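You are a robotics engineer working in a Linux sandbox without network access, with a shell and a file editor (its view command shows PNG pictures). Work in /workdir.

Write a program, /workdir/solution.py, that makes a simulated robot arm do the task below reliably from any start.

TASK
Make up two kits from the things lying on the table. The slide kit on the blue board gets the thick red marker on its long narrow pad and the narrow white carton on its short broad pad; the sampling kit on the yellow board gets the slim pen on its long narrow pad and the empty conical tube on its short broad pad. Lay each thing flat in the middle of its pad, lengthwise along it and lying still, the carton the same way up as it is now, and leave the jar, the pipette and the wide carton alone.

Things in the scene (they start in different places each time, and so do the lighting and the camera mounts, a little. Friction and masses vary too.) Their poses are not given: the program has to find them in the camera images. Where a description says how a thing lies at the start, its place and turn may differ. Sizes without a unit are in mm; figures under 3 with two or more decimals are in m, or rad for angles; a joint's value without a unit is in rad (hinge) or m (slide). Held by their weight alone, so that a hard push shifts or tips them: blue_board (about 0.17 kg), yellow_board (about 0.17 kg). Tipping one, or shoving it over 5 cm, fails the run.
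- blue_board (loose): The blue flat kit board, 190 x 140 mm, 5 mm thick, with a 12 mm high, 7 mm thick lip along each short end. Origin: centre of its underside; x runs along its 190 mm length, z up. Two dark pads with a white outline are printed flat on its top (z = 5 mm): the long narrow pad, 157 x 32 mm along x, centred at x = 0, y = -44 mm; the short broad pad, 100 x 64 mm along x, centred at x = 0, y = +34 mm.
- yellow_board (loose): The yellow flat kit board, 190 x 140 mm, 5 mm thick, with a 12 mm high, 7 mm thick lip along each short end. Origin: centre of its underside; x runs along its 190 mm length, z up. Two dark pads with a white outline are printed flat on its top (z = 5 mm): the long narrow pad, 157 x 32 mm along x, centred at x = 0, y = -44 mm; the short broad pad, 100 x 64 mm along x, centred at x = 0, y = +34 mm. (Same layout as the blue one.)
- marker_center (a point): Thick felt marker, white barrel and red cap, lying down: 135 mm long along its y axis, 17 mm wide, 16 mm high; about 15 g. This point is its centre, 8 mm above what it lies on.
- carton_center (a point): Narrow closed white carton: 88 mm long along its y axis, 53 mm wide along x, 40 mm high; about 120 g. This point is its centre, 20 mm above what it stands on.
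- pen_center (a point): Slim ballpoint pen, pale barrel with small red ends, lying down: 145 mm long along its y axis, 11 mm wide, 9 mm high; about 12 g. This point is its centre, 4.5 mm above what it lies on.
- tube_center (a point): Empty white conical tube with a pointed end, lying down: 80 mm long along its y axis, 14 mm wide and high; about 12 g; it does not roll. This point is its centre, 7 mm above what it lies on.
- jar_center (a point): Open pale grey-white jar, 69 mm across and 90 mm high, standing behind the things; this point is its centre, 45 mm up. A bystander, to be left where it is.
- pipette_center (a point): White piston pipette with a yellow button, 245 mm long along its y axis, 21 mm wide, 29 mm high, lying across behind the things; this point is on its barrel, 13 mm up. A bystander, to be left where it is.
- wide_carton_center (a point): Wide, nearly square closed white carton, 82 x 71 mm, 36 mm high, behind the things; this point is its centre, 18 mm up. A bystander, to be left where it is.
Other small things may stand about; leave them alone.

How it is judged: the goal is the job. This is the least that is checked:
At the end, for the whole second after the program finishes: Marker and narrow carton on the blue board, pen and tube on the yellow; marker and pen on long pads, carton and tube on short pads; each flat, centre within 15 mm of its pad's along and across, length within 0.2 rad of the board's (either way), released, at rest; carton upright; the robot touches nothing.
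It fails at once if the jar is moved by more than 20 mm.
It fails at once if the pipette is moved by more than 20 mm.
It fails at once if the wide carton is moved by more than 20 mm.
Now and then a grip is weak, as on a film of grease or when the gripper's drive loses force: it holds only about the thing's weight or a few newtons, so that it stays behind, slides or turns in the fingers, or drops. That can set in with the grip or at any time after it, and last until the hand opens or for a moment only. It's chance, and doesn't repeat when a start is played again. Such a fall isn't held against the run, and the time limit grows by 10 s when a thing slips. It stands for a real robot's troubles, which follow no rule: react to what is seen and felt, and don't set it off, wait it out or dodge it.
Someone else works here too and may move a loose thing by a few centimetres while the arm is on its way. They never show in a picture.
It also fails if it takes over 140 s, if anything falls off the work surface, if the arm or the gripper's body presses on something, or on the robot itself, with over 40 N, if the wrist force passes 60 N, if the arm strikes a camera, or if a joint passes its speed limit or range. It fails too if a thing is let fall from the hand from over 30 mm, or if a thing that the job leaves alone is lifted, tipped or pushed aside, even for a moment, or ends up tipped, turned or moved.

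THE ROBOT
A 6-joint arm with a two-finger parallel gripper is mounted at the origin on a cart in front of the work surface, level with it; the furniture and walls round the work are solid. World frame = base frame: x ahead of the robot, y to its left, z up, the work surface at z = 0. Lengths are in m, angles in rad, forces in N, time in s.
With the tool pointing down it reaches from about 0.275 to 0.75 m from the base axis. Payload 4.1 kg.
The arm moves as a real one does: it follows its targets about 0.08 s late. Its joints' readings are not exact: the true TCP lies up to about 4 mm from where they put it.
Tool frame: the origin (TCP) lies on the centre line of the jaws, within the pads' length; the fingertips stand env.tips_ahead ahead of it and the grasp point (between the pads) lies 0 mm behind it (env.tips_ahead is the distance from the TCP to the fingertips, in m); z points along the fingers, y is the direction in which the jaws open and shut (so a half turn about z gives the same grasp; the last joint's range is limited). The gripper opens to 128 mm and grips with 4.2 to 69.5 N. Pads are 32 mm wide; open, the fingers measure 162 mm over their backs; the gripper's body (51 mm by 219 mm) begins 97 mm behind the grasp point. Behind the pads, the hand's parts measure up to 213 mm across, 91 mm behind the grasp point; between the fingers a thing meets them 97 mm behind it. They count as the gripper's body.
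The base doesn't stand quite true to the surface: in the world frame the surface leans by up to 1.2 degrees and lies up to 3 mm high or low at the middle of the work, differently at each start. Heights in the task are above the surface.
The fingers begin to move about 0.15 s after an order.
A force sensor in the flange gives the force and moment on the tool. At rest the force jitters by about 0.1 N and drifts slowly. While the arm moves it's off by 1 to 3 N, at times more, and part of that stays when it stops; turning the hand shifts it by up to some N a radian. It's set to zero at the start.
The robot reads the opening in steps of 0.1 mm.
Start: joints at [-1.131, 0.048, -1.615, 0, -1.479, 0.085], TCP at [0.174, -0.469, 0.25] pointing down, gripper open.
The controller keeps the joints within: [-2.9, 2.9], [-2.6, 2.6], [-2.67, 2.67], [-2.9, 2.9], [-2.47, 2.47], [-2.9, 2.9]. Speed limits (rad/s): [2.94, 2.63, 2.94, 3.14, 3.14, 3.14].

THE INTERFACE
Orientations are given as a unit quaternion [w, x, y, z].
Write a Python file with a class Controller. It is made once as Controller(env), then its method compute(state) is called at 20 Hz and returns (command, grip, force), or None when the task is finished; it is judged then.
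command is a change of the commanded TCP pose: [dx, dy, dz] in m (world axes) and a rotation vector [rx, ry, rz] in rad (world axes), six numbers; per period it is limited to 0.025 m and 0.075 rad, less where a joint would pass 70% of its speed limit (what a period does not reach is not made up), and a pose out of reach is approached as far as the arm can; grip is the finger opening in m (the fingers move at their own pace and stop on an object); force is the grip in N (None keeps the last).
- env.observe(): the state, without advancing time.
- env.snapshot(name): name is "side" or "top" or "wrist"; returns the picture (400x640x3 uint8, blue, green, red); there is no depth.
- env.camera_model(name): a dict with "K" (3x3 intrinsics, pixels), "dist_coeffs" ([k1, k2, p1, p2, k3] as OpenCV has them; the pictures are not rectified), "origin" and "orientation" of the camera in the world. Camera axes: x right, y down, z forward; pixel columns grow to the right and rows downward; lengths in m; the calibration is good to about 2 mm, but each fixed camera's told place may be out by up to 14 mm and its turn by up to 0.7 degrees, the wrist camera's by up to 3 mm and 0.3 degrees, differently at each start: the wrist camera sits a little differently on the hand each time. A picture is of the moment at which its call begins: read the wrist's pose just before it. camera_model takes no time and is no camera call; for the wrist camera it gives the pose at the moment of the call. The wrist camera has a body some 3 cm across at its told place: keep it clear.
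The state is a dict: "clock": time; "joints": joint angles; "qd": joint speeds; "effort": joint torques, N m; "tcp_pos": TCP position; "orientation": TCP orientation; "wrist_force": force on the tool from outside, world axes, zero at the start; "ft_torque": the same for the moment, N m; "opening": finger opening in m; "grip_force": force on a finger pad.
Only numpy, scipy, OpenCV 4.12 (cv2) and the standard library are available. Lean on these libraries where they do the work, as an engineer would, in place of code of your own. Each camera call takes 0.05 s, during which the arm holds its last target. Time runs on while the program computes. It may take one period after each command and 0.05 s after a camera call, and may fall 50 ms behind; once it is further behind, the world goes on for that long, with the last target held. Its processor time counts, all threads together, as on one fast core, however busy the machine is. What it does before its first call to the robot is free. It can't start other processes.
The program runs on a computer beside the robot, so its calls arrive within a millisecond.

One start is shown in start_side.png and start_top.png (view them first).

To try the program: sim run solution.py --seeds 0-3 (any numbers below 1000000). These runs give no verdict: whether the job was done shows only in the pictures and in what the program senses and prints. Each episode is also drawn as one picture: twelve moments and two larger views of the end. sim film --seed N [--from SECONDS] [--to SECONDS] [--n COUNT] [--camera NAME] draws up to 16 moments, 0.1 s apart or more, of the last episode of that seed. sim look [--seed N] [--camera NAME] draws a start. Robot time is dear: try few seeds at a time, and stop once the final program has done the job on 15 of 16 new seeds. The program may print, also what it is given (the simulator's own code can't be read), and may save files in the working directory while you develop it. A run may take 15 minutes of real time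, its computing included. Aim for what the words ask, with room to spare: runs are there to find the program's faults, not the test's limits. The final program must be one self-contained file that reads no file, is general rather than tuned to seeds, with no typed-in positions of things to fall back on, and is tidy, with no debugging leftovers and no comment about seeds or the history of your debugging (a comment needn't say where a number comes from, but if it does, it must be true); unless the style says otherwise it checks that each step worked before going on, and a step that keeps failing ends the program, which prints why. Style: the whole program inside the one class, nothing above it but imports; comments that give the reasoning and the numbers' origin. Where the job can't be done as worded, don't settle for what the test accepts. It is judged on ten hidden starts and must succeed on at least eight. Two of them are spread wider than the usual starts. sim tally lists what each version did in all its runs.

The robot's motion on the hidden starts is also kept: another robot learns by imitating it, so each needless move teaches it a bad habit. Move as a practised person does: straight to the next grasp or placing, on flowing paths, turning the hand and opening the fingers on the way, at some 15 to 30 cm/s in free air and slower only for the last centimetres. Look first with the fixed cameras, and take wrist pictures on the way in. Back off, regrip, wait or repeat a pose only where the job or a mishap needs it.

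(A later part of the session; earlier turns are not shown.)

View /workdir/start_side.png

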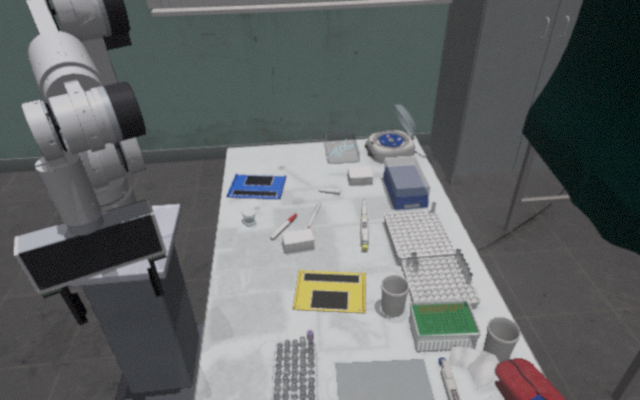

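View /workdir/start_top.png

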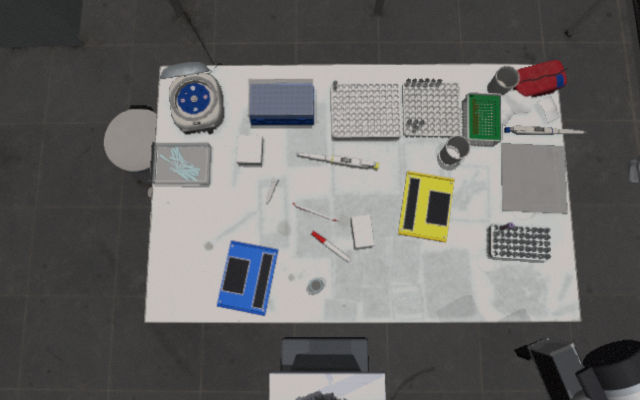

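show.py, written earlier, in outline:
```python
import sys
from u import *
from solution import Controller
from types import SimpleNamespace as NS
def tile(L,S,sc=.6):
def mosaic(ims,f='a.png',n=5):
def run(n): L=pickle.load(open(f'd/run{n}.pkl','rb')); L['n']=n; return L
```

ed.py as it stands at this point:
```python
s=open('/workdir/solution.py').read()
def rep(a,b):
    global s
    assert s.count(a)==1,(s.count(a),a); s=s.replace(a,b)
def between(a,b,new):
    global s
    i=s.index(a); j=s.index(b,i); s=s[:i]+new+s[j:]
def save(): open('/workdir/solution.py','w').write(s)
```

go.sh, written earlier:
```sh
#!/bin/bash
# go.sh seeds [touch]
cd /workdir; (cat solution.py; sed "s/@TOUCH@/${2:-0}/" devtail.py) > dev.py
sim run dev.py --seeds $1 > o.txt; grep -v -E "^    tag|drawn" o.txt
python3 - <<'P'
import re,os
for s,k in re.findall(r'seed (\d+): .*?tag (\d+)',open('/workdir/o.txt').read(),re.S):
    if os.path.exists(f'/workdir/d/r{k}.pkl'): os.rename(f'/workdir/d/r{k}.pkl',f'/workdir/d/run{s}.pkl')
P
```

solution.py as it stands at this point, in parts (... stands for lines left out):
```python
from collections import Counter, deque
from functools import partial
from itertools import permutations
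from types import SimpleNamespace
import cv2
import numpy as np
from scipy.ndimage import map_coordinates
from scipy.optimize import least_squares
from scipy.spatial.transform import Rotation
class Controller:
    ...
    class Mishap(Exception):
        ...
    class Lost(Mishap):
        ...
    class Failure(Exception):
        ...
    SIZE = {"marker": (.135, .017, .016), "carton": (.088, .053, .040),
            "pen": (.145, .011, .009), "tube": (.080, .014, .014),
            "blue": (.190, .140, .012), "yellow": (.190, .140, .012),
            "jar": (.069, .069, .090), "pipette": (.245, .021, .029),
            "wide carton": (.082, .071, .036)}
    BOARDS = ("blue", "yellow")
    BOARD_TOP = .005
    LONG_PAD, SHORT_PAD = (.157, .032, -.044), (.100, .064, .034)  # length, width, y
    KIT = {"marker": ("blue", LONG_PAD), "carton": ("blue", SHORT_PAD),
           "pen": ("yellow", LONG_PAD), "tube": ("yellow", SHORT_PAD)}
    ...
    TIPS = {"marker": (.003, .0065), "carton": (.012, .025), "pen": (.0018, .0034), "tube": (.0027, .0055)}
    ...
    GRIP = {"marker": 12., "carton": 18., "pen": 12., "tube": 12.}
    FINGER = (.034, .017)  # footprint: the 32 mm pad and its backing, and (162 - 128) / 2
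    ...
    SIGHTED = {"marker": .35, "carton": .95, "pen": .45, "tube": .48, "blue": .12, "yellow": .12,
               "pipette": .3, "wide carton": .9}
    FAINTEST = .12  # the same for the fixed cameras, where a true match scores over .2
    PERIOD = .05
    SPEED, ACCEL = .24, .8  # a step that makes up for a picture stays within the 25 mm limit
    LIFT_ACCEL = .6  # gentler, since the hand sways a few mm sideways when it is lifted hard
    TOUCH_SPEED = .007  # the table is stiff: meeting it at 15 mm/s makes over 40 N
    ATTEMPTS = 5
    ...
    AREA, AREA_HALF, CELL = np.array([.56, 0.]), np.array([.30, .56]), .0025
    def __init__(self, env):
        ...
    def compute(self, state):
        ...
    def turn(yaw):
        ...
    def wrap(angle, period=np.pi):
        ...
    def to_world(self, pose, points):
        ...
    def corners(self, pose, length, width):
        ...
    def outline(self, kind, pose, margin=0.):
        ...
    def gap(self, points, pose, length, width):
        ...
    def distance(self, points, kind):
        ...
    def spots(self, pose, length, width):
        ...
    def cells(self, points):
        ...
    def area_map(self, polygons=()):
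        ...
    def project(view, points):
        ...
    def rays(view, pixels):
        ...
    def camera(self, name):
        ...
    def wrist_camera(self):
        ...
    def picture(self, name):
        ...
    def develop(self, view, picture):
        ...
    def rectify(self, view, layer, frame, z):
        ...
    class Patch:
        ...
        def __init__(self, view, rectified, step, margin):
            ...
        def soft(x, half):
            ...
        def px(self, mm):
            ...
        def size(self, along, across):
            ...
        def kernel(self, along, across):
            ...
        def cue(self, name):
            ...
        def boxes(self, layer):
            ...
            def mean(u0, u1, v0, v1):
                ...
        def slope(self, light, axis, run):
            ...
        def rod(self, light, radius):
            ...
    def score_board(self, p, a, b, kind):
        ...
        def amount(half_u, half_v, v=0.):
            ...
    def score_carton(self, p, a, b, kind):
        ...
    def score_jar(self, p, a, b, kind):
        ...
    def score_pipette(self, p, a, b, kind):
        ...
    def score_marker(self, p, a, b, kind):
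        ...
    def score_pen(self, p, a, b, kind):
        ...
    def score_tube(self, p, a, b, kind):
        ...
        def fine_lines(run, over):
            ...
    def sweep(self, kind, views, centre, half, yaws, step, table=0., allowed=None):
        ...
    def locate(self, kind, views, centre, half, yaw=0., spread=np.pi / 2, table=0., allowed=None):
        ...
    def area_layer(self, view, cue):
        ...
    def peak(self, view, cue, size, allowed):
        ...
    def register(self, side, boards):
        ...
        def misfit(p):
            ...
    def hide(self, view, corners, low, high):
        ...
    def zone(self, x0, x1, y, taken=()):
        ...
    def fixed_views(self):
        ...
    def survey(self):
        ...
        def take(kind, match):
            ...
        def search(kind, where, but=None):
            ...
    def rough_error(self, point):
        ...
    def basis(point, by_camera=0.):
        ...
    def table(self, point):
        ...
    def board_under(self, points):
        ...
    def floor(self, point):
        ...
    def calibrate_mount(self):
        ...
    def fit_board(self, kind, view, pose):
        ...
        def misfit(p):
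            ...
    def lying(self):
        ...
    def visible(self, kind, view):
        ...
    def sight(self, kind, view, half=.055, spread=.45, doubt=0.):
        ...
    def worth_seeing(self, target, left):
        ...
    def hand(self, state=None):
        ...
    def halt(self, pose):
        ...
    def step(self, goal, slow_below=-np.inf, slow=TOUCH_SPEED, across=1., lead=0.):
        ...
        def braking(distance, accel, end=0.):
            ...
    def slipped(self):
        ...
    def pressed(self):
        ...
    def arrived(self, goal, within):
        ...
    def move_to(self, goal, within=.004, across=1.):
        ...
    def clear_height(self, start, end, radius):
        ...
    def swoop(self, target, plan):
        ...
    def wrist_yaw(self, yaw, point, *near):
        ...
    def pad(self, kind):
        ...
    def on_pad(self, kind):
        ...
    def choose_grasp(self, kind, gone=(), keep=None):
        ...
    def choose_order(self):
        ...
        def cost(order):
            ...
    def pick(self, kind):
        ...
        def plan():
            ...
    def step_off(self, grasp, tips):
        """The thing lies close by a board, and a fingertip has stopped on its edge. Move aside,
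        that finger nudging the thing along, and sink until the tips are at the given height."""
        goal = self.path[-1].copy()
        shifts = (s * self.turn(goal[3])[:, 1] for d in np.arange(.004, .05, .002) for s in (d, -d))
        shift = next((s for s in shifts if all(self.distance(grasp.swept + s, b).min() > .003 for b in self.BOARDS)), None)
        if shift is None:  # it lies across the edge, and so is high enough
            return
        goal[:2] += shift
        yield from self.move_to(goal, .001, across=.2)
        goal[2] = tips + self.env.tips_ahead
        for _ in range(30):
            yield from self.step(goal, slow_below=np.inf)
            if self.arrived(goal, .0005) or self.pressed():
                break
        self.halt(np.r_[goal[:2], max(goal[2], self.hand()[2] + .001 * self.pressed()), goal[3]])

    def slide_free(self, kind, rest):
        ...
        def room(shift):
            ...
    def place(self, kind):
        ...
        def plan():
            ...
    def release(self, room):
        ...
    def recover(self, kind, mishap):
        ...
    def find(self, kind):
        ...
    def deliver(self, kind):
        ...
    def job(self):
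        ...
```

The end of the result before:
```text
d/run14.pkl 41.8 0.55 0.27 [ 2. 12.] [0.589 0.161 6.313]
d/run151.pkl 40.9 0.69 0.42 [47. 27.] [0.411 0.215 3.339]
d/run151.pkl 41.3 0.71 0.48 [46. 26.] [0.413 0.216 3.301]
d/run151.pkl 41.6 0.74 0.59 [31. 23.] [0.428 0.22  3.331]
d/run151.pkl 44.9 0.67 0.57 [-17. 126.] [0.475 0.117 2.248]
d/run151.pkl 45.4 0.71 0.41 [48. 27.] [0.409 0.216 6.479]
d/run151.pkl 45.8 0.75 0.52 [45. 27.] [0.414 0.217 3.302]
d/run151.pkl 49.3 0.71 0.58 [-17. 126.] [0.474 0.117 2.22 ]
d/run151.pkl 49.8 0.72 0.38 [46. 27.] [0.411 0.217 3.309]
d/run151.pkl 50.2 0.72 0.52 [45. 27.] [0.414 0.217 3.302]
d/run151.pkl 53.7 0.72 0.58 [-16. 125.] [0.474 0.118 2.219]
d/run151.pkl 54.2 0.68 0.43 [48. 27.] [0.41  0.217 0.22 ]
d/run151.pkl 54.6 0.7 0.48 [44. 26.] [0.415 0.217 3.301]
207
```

```bash
cd /workdir && cat > t10.py <<'E'
from show import *
import solution
B=solution.Controller.__new__(solution.Controller)
L=run(151); ims=[]
for S in L['sights']:
    if S['kind']=='tube' and 40<S['t']<46:
        t,m,p=L['pics'][S['i']]; v=NS(**m); B.undistort={}; B.develop(v,p); v.seen=np.unpackbits(S['seen']).reshape(400,640).astype(np.float32)
        b=B.locate('tube',[v],*S['args']); S=dict(S,score=b[0],pose=b[1],ok=True); ims.append(tile(L,S,1.)); print(b)
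mosaic(ims[:6],n=3)
E
python3 t10.py
```

View /workdir/a.png

```text
(0.6018872922040526, array([0.47421354, 0.11509073, 2.21903636]))
(0.4221623924589357, array([0.41062409, 0.21468621, 3.33863403]))
(0.48402677812866657, array([0.41267834, 0.21643617, 3.30063819]))
(0.5887073236277978, array([0.42752456, 0.22013787, 3.33063819]))
(0.5749733906085692, array([0.47506307, 0.11726717, 2.24824086]))
(0.4100326033755064, array([0.40915823, 0.21649255, 6.47943118]))
(0.5182584571064077, array([0.41406913, 0.21703489, 3.30223581]))
```

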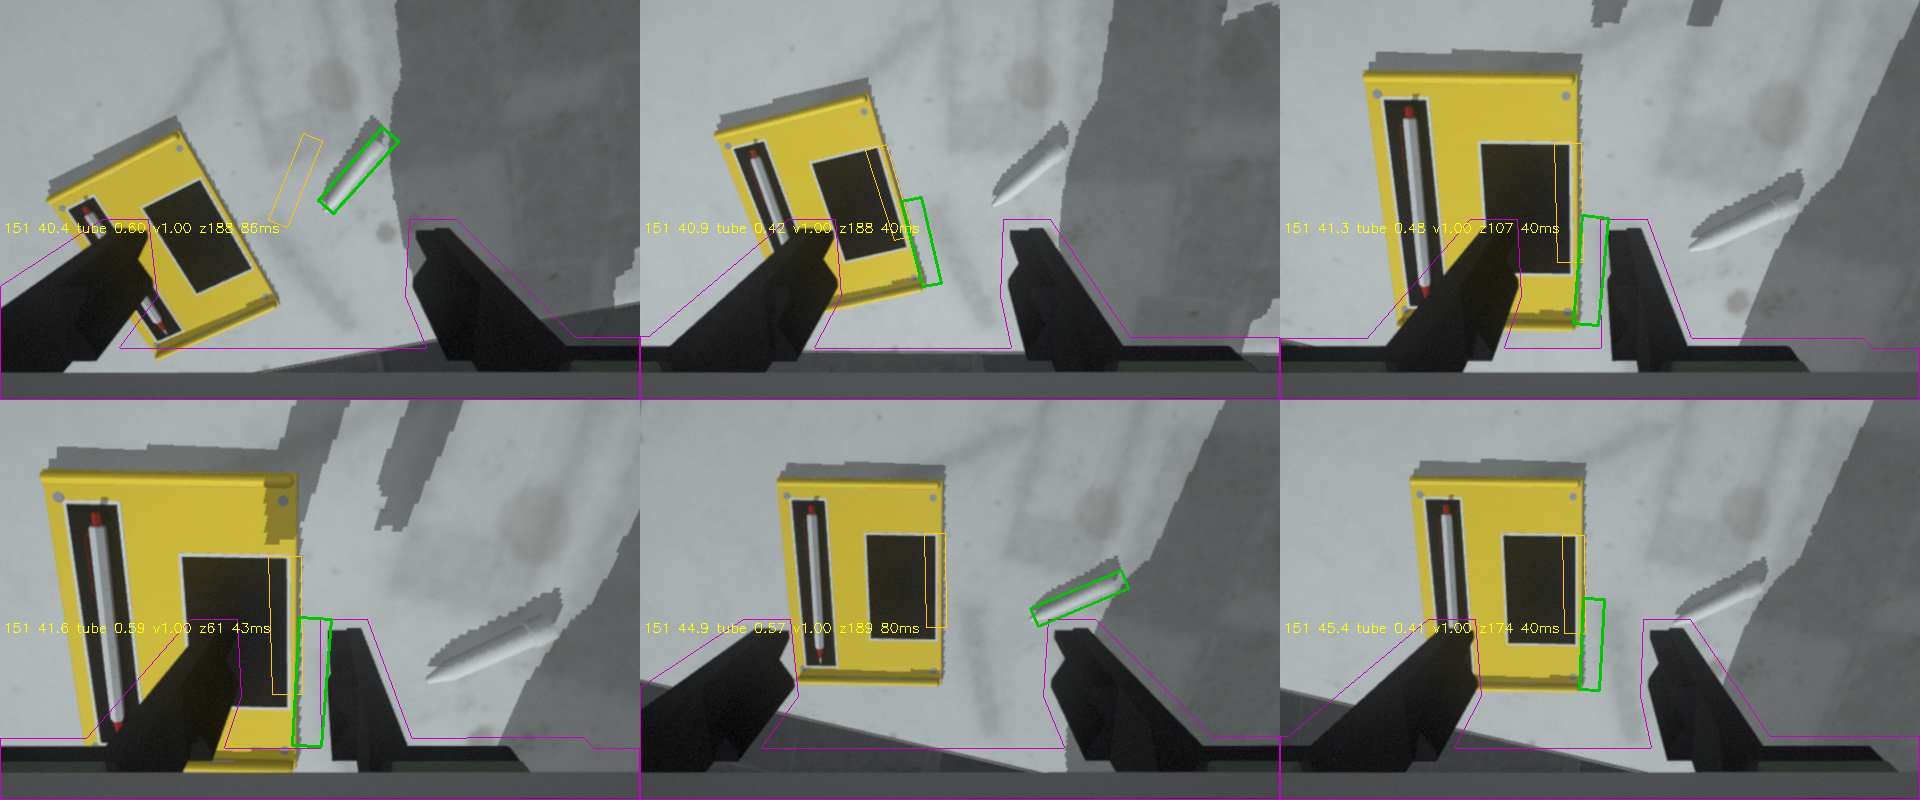

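```bash
cd /workdir && cat > e.py <<'E'
from ed import *
rep('''        shift = next((s for s in shifts if all(self.distance(grasp.swept + s, b).min() > .003 for b in self.BOARDS)), None)
''','''        clear = (s for s in shifts if all(self.distance(grasp.swept + s, b).min() > .003 for b in self.BOARDS))
        shift = next(clear, None)
''')
save()
E
python3 e.py; awk 'length>120{print FILENAME": "FNR}' solution.py; ./go.sh 150-151 0 "marker=.14,pen=.16,tube=.2"
```

```text
seed 150: ran (56.85 s, 2.2 s of it while the program computed)
  peaks (forces smoothed over 0.04 s; joint_speed as a share of its limit): {'wrist_N': 23.55, 'joint_speed': 0.53}
  printed:
    6.20 at carton touched=False xy=[0.632 0.046] yaw=-0.92 tips-table=13.44 sig=2.35
       grip 53.1 F=17.9 [0.    0.    0.015] worth 20
    9.80 at blue touched=True xy=[0.487 0.354] yaw=-0.10 tips-table=16.17 sig=1.50
       placed carton [0.5 0.2] -0.028
    13.10 at pen touched=False xy=[0.47  0.134] yaw=1.37 tips-table=1.29 sig=1.17
       grip 9.3 F=12.0 [0.    0.    0.015] worth 20
       inject drop pen [ 0.475 -0.078  0.094  0.424]
    15.6 s: the pen slipped out of the fingers
    19.25 at pen touched=True xy=[ 0.485 -0.189] yaw=-0.16 tips-table=4.80 sig=0.90
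    20.9 s: the fingers closed to 0 mm, which is not the pen
    25.10 at pen touched=True xy=[ 0.49  -0.161] yaw=-0.16 tips-table=-0.40 sig=0.90
       grip 9.4 F=12.0 [0.    0.    0.006] worth 10
    27.80 at yellow touched=False xy=[ 0.477 -0.227] yaw=-0.24 tips-table=7.16 sig=0.40
       placed pen [0. 0.] 0.0
    31.05 at marker touched=False xy=[ 0.634 -0.12 ] yaw=-1.61 tips-table=3.58 sig=0.97
       grip 15.5 F=12.0 [0.    0.    0.015] worth 20
       inject drop marker [ 0.524  0.154  0.09  -0.564]
    33.9 s: the marker slipped out of the fingers
    37.20 at marker touched=False xy=[0.532 0.206] yaw=-0.33 tips-table=2.38 sig=0.97
       grip 16.1 F=12.0 [0.03  0.    0.004] worth 3
    39.95 at blue touched=False xy=[0.509 0.274] yaw=-0.10 tips-table=8.06 sig=1.11
       placed marker [-1.  0.] -0.018
    42.60 at tube touched=False xy=[0.599 0.134] yaw=0.40 tips-table=3.40 sig=1.00
       grip 13.4 F=12.0 [0.    0.    0.015] worth 20
    43.1 s: the grip on the tube is weak
    45.60 at tube touched=False xy=[0.597 0.133] yaw=0.43 tips-table=1.40 sig=0.99
       grip 13.4 F=12.0 [0.    0.    0.015] worth 20
       inject drop tube [ 0.518 -0.114  0.092  0.048]
    48.1 s: the tube slipped out of the fingers
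    51.60 at tube touched=False xy=[ 0.498 -0.166] yaw=0.03 tips-table=1.54 sig=0.36
       grip 13.4 F=12.0 [0.004 0.    0.004] worth 6
    54.50 at yellow touched=False xy=[ 0.463 -0.303] yaw=-0.24 tips-table=6.99 sig=0.51
       placed tube [-2. -0.] 0.06
    Both kits are made up.
seed 151: ran (54.06 s, 1.86 s of it while the program computed)
  peaks (forces smoothed over 0.04 s; joint_speed as a share of its limit): {'wrist_N': 13.61, 'joint_speed': 0.52}
  printed:
    5.31 at carton touched=False xy=[ 0.531 -0.066] yaw=-0.32 tips-table=13.68 sig=3.11
       grip 88.0 F=18.0 [0.    1.571 0.015] worth 15
    8.31 at blue touched=True xy=[ 0.591 -0.191] yaw=-1.46 tips-table=19.02 sig=0.79
       placed carton [-0.2 -0.9] -0.0
    11.46 at marker touched=False xy=[ 0.443 -0.04 ] yaw=-1.54 tips-table=2.71 sig=1.95
       grip 14.8 F=10.8 [0.    0.    0.015] worth 20
       inject drop marker [ 0.521 -0.153  0.094 -0.72 ]
    13.5 s: the marker slipped out of the fingers
    17.26 at marker touched=False xy=[ 0.474 -0.212] yaw=0.04 tips-table=2.73 sig=1.37
       grip 15.4 F=11.9 [0.03  0.    0.015] worth 4
    20.71 at blue touched=False xy=[ 0.567 -0.273] yaw=0.10 tips-table=8.44 sig=0.91
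       placed marker [ 7.9 -7. ] 0.053
    24.06 at pen touched=False xy=[ 0.674 -0.051] yaw=-0.89 tips-table=0.67 sig=1.53
       grip 9.4 F=12.0 [0.    0.    0.015] worth 20
       inject drop pen [ 0.506  0.208  0.089 -0.15 ]
    27.0 s: the pen slipped out of the fingers
    30.86 at pen touched=True xy=[0.475 0.221] yaw=0.12 tips-table=3.39 sig=0.85
    32.4 s: the fingers closed to 0 mm, which is not the pen
    36.56 at pen touched=False xy=[0.509 0.19 ] yaw=0.07 tips-table=-0.52 sig=0.84
       grip 8.8 F=12.0 [0.03 0.   0.01] worth 11
    39.71 at yellow touched=True xy=[0.454 0.352] yaw=0.24 tips-table=5.00 sig=1.03
       placed pen [-0.1  0.5] 0.0
    42.96 at tube touched=False xy=[0.493 0.117] yaw=-1.06 tips-table=3.36 sig=0.79
       grip 13.4 F=12.0 [0.    0.    0.015] worth 20
       inject drop tube [ 0.491  0.118  0.043 -1.041]
    44.3 s: the tube slipped out of the fingers
    48.41 at tube touched=False xy=[0.47  0.126] yaw=-0.84 tips-table=1.46 sig=0.83
       grip 13.4 F=12.0 [0.    0.    0.015] worth 20
    51.76 at yellow touched=False xy=[0.443 0.269] yaw=0.23 tips-table=7.04 sig=0.91
       placed tube [-2.9  4. ] -0.03
    Both kits are made up.
2 run
```

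```bash
cd /workdir && sim film --seed 150 --from 18.8 --to 21.0 --n 12 --camera wrist;  sim film --seed 151 --from 16.8 --to 21.8 --n 16 --camera wrist; python3 -c "
import pickle,numpy as np
np.set_printoptions(suppress=True,linewidth=200)
T=np.array(pickle.load(open('d/run150.pkl','rb'))['tr']);T=T[(T[:,0]>19)&(T[:,0]<21)]
print(np.c_[T[:,0],T[:,1:4]*1e3,T[:,5:8]*1e3,T[:,13:16],T[:,16]*1e3].round(1))"
```

```text
picture: /workdir/pics/part_4_150.png
picture: /workdir/pics/part_5_151.png
[[  19.   485.3 -189.4   24.1  485.3 -189.3   23.2   -1.8    0.5   -0.4   41. ]
 [  19.1  485.3 -189.4   23.8  485.3 -189.3   22.9   -1.9    0.6   -0.4   41. ]
 [  19.2  485.3 -189.4   23.4  485.3 -189.3   22.5   -1.6    0.5   -0.4   41. ]
 [  19.2  485.3 -189.4   23.1  485.3 -189.3   22.2   -1.6    0.    -0.8   41. ]
 [  19.2  485.3 -189.4   22.9  485.4 -188.9   24.1   -4.     3.4   15.8   41. ]
 [  19.3  485.3 -189.4   22.9  485.6 -187.8   24.1   -4.2    4.3   17.5   41. ]
 [  19.4  485.3 -189.4   23.1  485.8 -186.2   24.1   -2.2   -0.3   -0.5   41. ]
 [  19.4  485.5 -189.    23.4  486.2 -183.9   24.1   -2.    -0.4   -0.4   41. ]
 [  19.4  485.7 -187.9   23.6  486.6 -181.5   24.1   -2.6   -0.1   -0.3   41. ]
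 [  19.5  486.  -185.9   23.7  487.  -179.1   24.1   -1.2    0.3   -1.5   41. ]
 [  19.6  486.3 -183.4   23.7  487.4 -176.8   24.1   -2.2   -0.4   -0.5   41. ]
 [  19.6  486.6 -180.6   23.7  487.8 -174.4   24.1   -1.8    0.6    0.1   41. ]
 [  19.6  486.9 -177.8   23.8  488.2 -172.    24.1   -1.8    0.4    1.3   41. ]
 [  19.7  487.2 -175.2   23.9  488.6 -169.7   24.1   -2.2    0.9    0.6   41. ]
 [  19.8  487.7 -172.7   24.   488.9 -167.3   24.1   -2.8    0.2    0.2   41. ]
 [  19.8  488.1 -170.3   24.1  489.3 -165.    24.1   -2.5    0.4    0.1   41. ]
 [  19.8  488.5 -168.    24.2  489.7 -163.    24.1   -2.8    0.7    0.6   41. ]
 [  19.9  489.  -165.7   24.2  489.9 -161.5   24.1   -3.2    0.3    0.2   41. ]
 [  20.   489.4 -163.6   24.2  490.1 -160.5   24.1   -2.6    0.1   -0.7   41. ]
 [  20.   489.7 -161.9   24.2  490.1 -160.    24.    -2.1    1.    -0.1   41. ]
 [  20.   489.9 -160.6   24.2  490.2 -159.9   23.9   -1.7    0.7    0.4   41. ]
 [  20.1  490.1 -159.9   24.2  490.2 -159.8   23.6   -2.1    1.5   -0.6   41. ]
 [  20.2  490.2 -159.7   24.1  490.2 -159.8   23.3   -2.     1.3    0.3   41. ]
 [  20.2  490.4 -159.7   24.1  490.2 -159.8   22.9   -1.9    0.6    0.5   41. ]
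 [  20.2  490.6 -159.8   24.1  490.2 -159.8   22.6   -2.2    0.4    1.    41. ]
 [  20.3  490.7 -159.8   23.9  490.2 -159.8   22.2   -2.9    0.7    4.5   41. ]
 [  20.4  490.7 -159.8   23.7  490.2 -159.8   24.7   -4.6    0.2   12.6   41. ]
 [  20.4  490.6 -159.9   23.6  490.2 -159.8   24.7   -4.     0.5   17.9   41. ]
 [  20.4  490.6 -159.9   23.8  490.2 -159.8   24.7   -1.7    1.     5.1   41. ]
 [  20.5  490.5 -159.9   24.2  490.2 -159.8   24.7   -2.1    1.    -0.4   41. ]
 [  20.6  490.5 -159.9   24.4  490.2 -159.8   24.7   -2.     1.4    0.    36.4]
 [  20.6  490.4 -159.8   24.5  490.2 -159.8   24.7   -2.2    0.9    0.3   27.9]
 [  20.6  490.3 -159.8   24.5  490.2 -159.8   24.7   -2.3    0.9    0.2   18.1]
 [  20.7  490.2 -159.8   24.5  490.2 -159.8   24.7   -2.     1.1    0.3    7.9]
 [  20.8  490.1 -159.9   24.5  490.2 -159.8   24.7   -2.4    0.7   -0.2    2.8]
 [  20.8  490.1 -159.9   24.5  490.2 -159.8   24.7   -2.8    1.1    0.2    1. ]
 [  20.8  490.  -159.9   24.5  490.2 -159.8   24.7   -2.8    0.8    0.7    0.5]
 [  20.9  490.  -159.9   24.5  490.2 -159.8   24.7   -2.8    0.7    0.1    0.5]
 [  21.   490.  -159.9   24.5  490.2 -159.8   24.7   -2.1    0.6    0.1    0.5]]
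```

View /workdir/pics/part_4_150.png

View /workdir/pics/part_5_151.png

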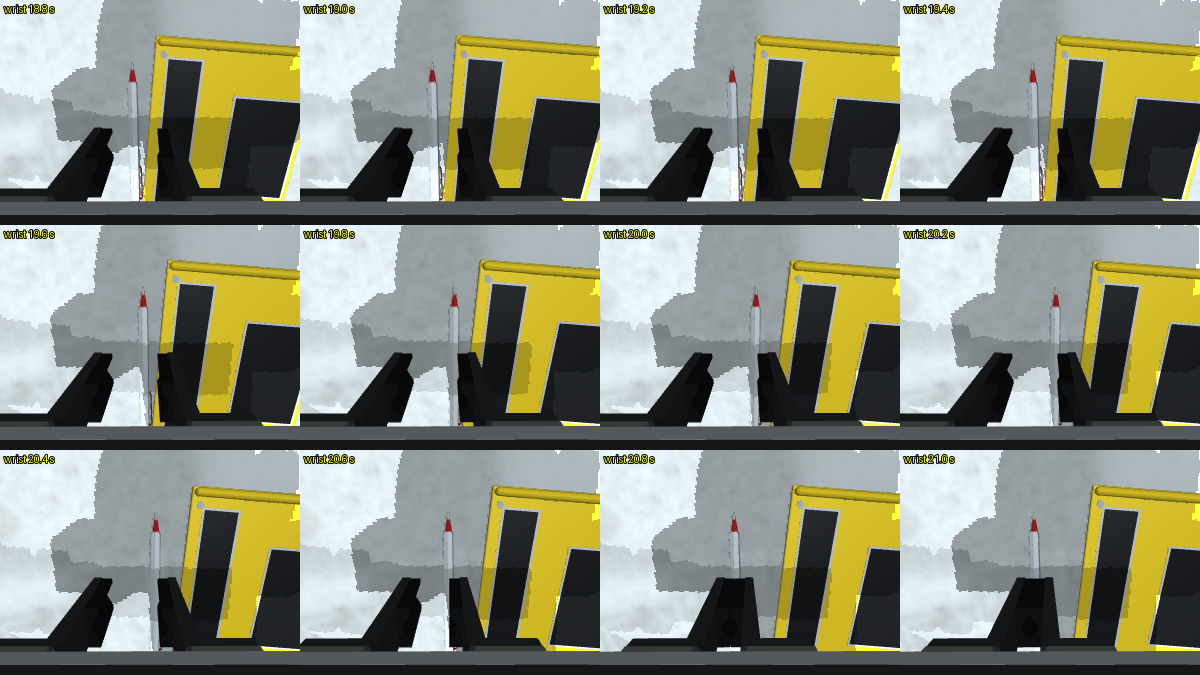

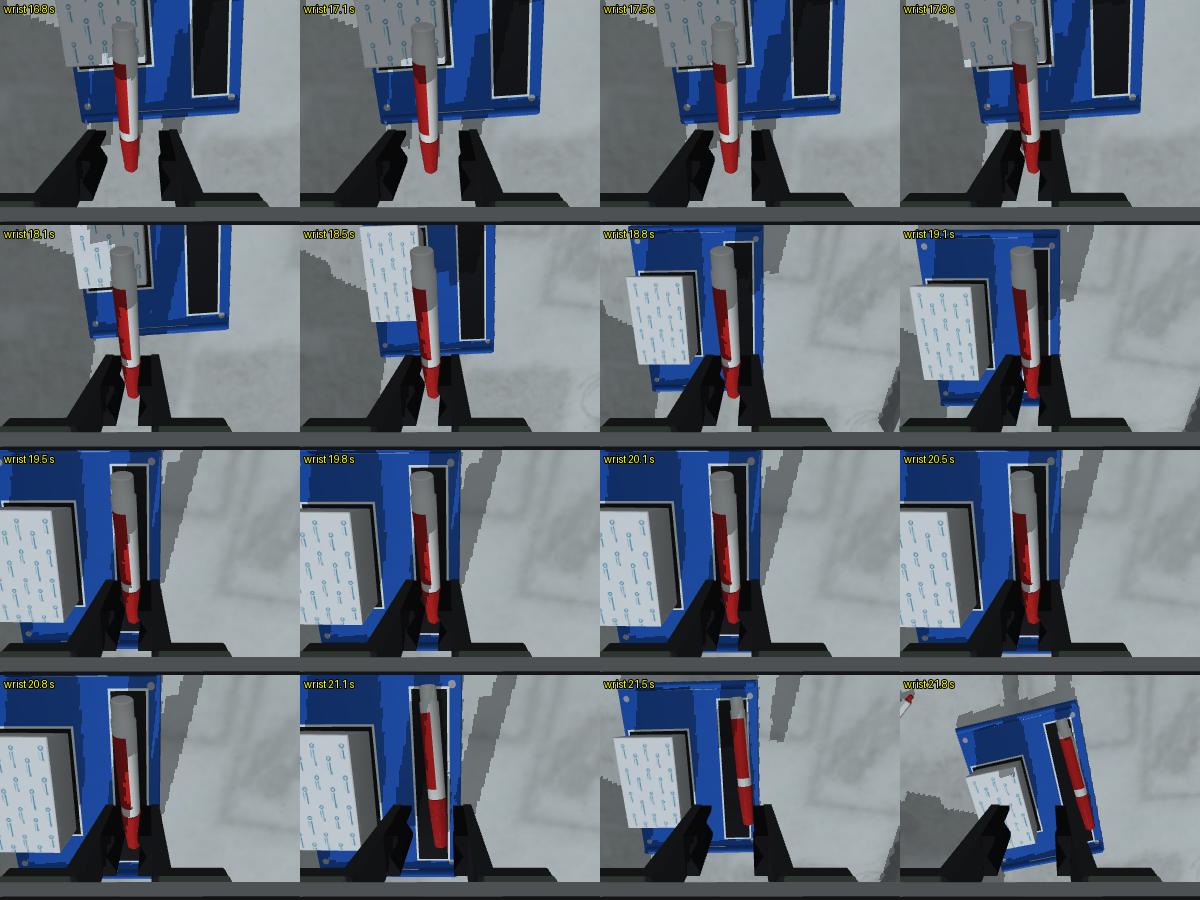

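```bash
cd /workdir && sed -i 's/self.distance(grasp.swept + s, b).min() > .003 for b/self.distance(grasp.swept + s, b).min() > .009 for b/; s/for d in np.arange(.004, .05, .002) for s in (d, -d))/for d in np.arange(.004, .06, .002) for s in (d, -d))/' solution.py && ./go.sh 150-151 0 "pen=.16"
```

```text
seed 150: ran (38.33 s, 2.02 s of it while the program computed)
  peaks (forces smoothed over 0.04 s; joint_speed as a share of its limit): {'wrist_N': 15.97, 'joint_speed': 0.54}
  printed:
    6.08 at carton touched=False xy=[0.633 0.046] yaw=-0.92 tips-table=13.35 sig=2.64
       grip 53.1 F=17.9 [0.    0.    0.015] worth 20
    9.78 at blue touched=True xy=[0.487 0.354] yaw=-0.10 tips-table=15.33 sig=1.54
       placed carton [ 0.3 -0. ] -0.028
    13.12 at pen touched=False xy=[0.47  0.133] yaw=1.37 tips-table=0.96 sig=1.28
       grip 9.4 F=12.0 [0.    0.    0.015] worth 20
       inject drop pen [ 0.475 -0.066  0.09   0.469]
    15.5 s: the pen slipped out of the fingers
    19.27 at pen touched=True xy=[ 0.521 -0.166] yaw=0.13 tips-table=-0.21 sig=0.95
       grip 9.2 F=12.0 [-0.03   0.     0.006] worth 6
    22.02 at yellow touched=False xy=[ 0.506 -0.233] yaw=-0.24 tips-table=7.04 sig=0.42
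       placed pen [-0.  2.] 0.017
    25.23 at marker touched=False xy=[ 0.633 -0.12 ] yaw=-1.61 tips-table=3.65 sig=0.89
       grip 15.5 F=12.0 [0.    0.    0.015] worth 20
    29.38 at blue touched=False xy=[0.477 0.277] yaw=-0.10 tips-table=8.89 sig=1.19
       placed marker [-1.  1.] -0.018
    31.93 at tube touched=False xy=[0.598 0.133] yaw=0.40 tips-table=3.25 sig=0.97
       grip 13.4 F=12.0 [0.    0.    0.015] worth 20
    36.02 at yellow touched=False xy=[ 0.459 -0.302] yaw=-0.24 tips-table=8.69 sig=0.59
       placed tube [-3.  1.] -0.0
    Both kits are made up.
seed 151: ran (38.57 s, 1.62 s of it while the program computed)
  peaks (forces smoothed over 0.04 s; joint_speed as a share of its limit): {'wrist_N': 22.94, 'joint_speed': 0.54}
  printed:
    5.07 at carton touched=False xy=[ 0.531 -0.066] yaw=-0.32 tips-table=13.68 sig=3.11
       grip 88.0 F=18.0 [0.    1.571 0.015] worth 15
    8.07 at blue touched=True xy=[ 0.591 -0.191] yaw=-1.46 tips-table=19.02 sig=0.79
       placed carton [-0.2 -0.9] -0.0
    11.22 at marker touched=False xy=[ 0.443 -0.04 ] yaw=-1.54 tips-table=2.71 sig=1.95
       grip 14.8 F=10.8 [0.    0.    0.015] worth 20
    14.72 at blue touched=True xy=[ 0.6   -0.269] yaw=0.11 tips-table=10.95 sig=0.88
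       placed marker [ 1.5 -0.6] 0.018
    17.97 at pen touched=False xy=[ 0.674 -0.051] yaw=-0.89 tips-table=0.70 sig=1.53
       grip 9.4 F=12.0 [0.    0.    0.015] worth 20
       inject drop pen [ 0.5    0.218  0.089 -0.121]
    20.9 s: the pen slipped out of the fingers
    24.62 at pen touched=False xy=[0.463 0.266] yaw=0.10 tips-table=4.54 sig=0.88
       grip 9.3 F=12.0 [0.    0.    0.015] worth 20
    25.2 s: the grip on the pen is weak
    27.72 at pen touched=False xy=[0.474 0.261] yaw=0.09 tips-table=4.67 sig=0.88
       grip 9.6 F=15.0 [0.    0.    0.015] worth 20
    30.47 at yellow touched=False xy=[0.425 0.348] yaw=0.23 tips-table=5.33 sig=0.86
       placed pen [7.9 2. ] -0.033
    33.17 at tube touched=False xy=[0.492 0.117] yaw=-1.06 tips-table=3.39 sig=0.69
       grip 13.4 F=12.0 [0.    0.    0.015] worth 20
    36.22 at yellow touched=False xy=[0.443 0.273] yaw=0.23 tips-table=8.60 sig=0.73
       placed tube [-2.  3.] 0.0
    Both kits are made up.
2 run
```

```bash
cd /workdir && cp devtail.py devtail0.py && cat >> devtail.py <<'E'
Dev=Controller
class Controller(Dev):
    OFF={"pen":-.079,"tube":.082}
    def pad(s,kind):
        if s.held and s.held[0]==kind and kind in s.OFF:
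            b=s.pose[s.KIT[kind][0]]; return np.r_[s.to_world(b,[0,s.OFF[kind]]),b[2]]
        return super().pad(kind)
    def release(s,room):
        s.OFF.pop(s.held[0],0)
        yield from super().release(room)
    def step_off(s,*a):
        yield from super().step_off(*a)
        print('   stepped off',s.state['clock'],1e3*(s.hand()[2]-.011-s.table(s.hand())[0]))
E
./go.sh 152; cp devtail0.py devtail.py
```

```text
seed 152: ran (51.7 s, 1.7 s of it while the program computed)
  peaks (forces smoothed over 0.04 s; joint_speed as a share of its limit): {'wrist_N': 25.55, 'joint_speed': 0.56}; upsets: ['marker was moved 19 mm at 4.4 s']
  printed:
    5.55 at carton touched=False xy=[ 0.673 -0.064] yaw=0.10 tips-table=13.65 sig=1.88
       grip 52.9 F=18.0 [0.    0.    0.015] worth 20
    8.40 at blue touched=True xy=[ 0.56  -0.194] yaw=0.01 tips-table=17.52 sig=1.40
       placed carton [ 0.4 -1.4] 0.0
    11.95 at tube touched=False xy=[0.623 0.053] yaw=1.29 tips-table=1.23 sig=2.23
       grip 13.4 F=12.0 [0.    0.    0.015] worth 20
    15.40 at yellow touched=False xy=[0.528 0.289] yaw=-0.09 tips-table=4.88 sig=0.86
    16.3 s: the tube does not lie on its pad
    18.70 at tube touched=True xy=[0.526 0.287] yaw=-0.09 tips-table=4.42 sig=0.81
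       stepped off 20.3 2.7904139266726444
       grip 13.4 F=12.0 [0.    0.    0.015] worth 2
    23.15 at yellow touched=False xy=[0.532 0.337] yaw=-0.09 tips-table=9.37 sig=0.82
       placed tube [-4.  3.] 0.0
    26.15 at marker touched=False xy=[0.566 0.146] yaw=0.76 tips-table=3.58 sig=0.80
       grip 15.5 F=12.0 [0.    0.    0.015] worth 20
    30.15 at blue touched=False xy=[ 0.562 -0.274] yaw=0.01 tips-table=8.99 sig=1.47
       placed marker [ 2. -0.] 0.0
    33.00 at pen touched=False xy=[ 0.532 -0.087] yaw=0.58 tips-table=1.49 sig=1.15
       grip 9.2 F=12.0 [0.    0.    0.015] worth 20
    37.50 at yellow touched=False xy=[0.541 0.449] yaw=-0.09 tips-table=7.03 sig=0.84
    38.4 s: the pen does not lie on its pad
    40.80 at pen touched=True xy=[0.539 0.447] yaw=-0.09 tips-table=3.98 sig=0.83
       stepped off 41.85 5.166313482761913
    42.5 s: the fingers closed to 0 mm, which is not the pen
    46.55 at pen touched=False xy=[0.55  0.496] yaw=-0.07 tips-table=-0.39 sig=0.94
       grip 8.8 F=14.7 [0.    0.    0.015] worth 20
    49.35 at yellow touched=False xy=[0.538 0.415] yaw=-0.09 tips-table=5.17 sig=0.79
       placed pen [5. 2.] 0.017
    Both kits are made up.
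1 run
```

```bash
cd /workdir && sim film --seed 152 --from 40.4 --to 42.6 --n 12 --camera wrist; python3 -c "
import pickle,numpy as np
np.set_printoptions(suppress=True,linewidth=200)
T=np.array(pickle.load(open('d/run152.pkl','rb'))['tr']);T=T[(T[:,0]>40.5)&(T[:,0]<42.4)]
print(np.c_[T[:,0],T[:,1:4]*1e3,T[:,5:8]*1e3,T[:,13:16],T[:,16]*1e3].round(2))"
```

View /workdir/pics/part_6_152.png

```text
picture: /workdir/pics/part_6_152.png
[[ 40.55 539.2  446.53  21.22 539.02 446.95  20.08  -0.49   2.79   0.44  40.99]
 [ 40.6  539.2  446.53  20.88 539.02 446.95  19.73  -0.66   3.17   0.88  40.99]
 [ 40.65 539.2  446.53  20.52 539.02 446.95  19.38  -0.69   3.35   0.91  40.99]
 [ 40.7  539.19 446.52  20.16 539.02 446.95  19.03  -0.52   3.35   0.51  40.99]
 [ 40.75 539.18 446.51  19.79 539.02 446.95  18.68  -1.1    3.22   0.31  40.99]
 [ 40.8  539.18 446.51  19.58 539.23 447.01  20.78  -1.92   2.84  10.42  40.99]
 [ 40.85 539.19 446.51  19.56 539.32 448.11  20.78  -2.5    3.01  12.91  40.99]
 [ 40.9  539.18 446.51  19.68 539.47 449.8   20.78  -0.79   3.86   0.56  40.99]
 [ 40.95 539.32 446.67  20.15 539.67 452.09  20.78  -0.2    3.31   0.97  40.99]
 [ 41.   539.56 447.47  20.73 539.87 454.48  20.78  -0.77   2.4    0.33  40.99]
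 [ 41.05 539.97 449.33  21.28 540.08 456.87  20.78  -0.71   2.73   0.31  40.99]
 [ 41.1  540.47 452.06  21.63 540.28 459.26  20.78  -1.16   3.26   1.06  40.99]
 [ 41.15 540.9  455.11  21.67 540.49 461.66  20.78  -0.3    2.76  -0.07  40.99]
 [ 41.2  541.12 458.03  21.39 540.7  464.05  20.78  -0.18   3.59  -0.31  40.99]
 [ 41.25 541.12 460.63  20.93 540.9  466.44  20.78  -0.93   3.23   0.15  40.99]
 [ 41.3  541.   462.97  20.46 541.11 468.83  20.78  -1.34   3.04  -0.42  40.99]
 [ 41.35 540.89 465.18  20.16 541.32 471.22  20.78  -0.5    3.42  -0.74  40.99]
 [ 41.4  540.91 467.41  20.1  541.52 473.61  20.78  -0.63   3.66  -0.05  40.99]
 [ 41.45 541.07 469.74  20.27 541.73 476.    20.78  -1.16   3.15   0.55  40.99]
 [ 41.5  541.37 472.17  20.58 541.93 478.39  20.78  -1.32   2.65   0.92  40.99]
 [ 41.55 541.71 474.65  20.9  542.14 480.79  20.78  -0.93   3.87   0.87  40.99]
 [ 41.6  542.04 477.13  21.16 542.34 483.1   20.78  -0.95   2.56   1.31  40.99]
 [ 41.65 542.32 479.58  21.3  542.51 485.12  20.78  -1.62   3.82   0.64  40.99]
 [ 41.7  542.55 481.95  21.31 542.65 486.66  20.78  -0.53   3.34   0.95  40.99]
 [ 41.75 542.75 484.16  21.21 542.73 487.65  20.78  -1.23   3.45   0.14  40.99]
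 [ 41.8  542.94 485.95  21.07 542.77 488.12  20.69  -1.97   2.39   4.13  40.99]
 [ 41.85 543.13 487.11  20.99 542.79 488.36  21.99  -1.43   1.72   6.18  40.99]
 [ 41.9  543.24 487.75  20.99 542.79 488.36  21.99  -1.06   1.32   5.3   40.99]
 [ 41.95 543.19 487.95  21.22 542.79 488.36  21.99  -1.32   2.39   0.25  40.99]
 [ 42.   543.14 487.91  21.41 542.79 488.36  21.99  -0.67   3.05  -0.47  40.99]
 [ 42.05 543.07 487.84  21.65 542.79 488.36  21.99  -0.68   2.61  -0.38  36.36]
 [ 42.1  543.01 487.79  21.87 542.79 488.36  21.99  -0.72   2.6    0.26  27.94]
 [ 42.15 542.99 487.76  22.07 542.79 488.36  21.99  -0.74   2.51   0.14  18.06]
 [ 42.2  542.99 487.77  22.22 542.79 488.36  21.99  -0.95   2.83   0.42   7.93]
 [ 42.25 543.01 487.79  22.32 542.79 488.36  21.99  -0.84   3.02  -0.37   2.81]
 [ 42.3  543.02 487.76  22.38 542.79 488.36  21.99  -0.68   1.96   2.96   0.98]
 [ 42.35 543.01 487.76  22.44 542.79 488.36  21.99  -0.6    2.28   3.77   0.49]]
```

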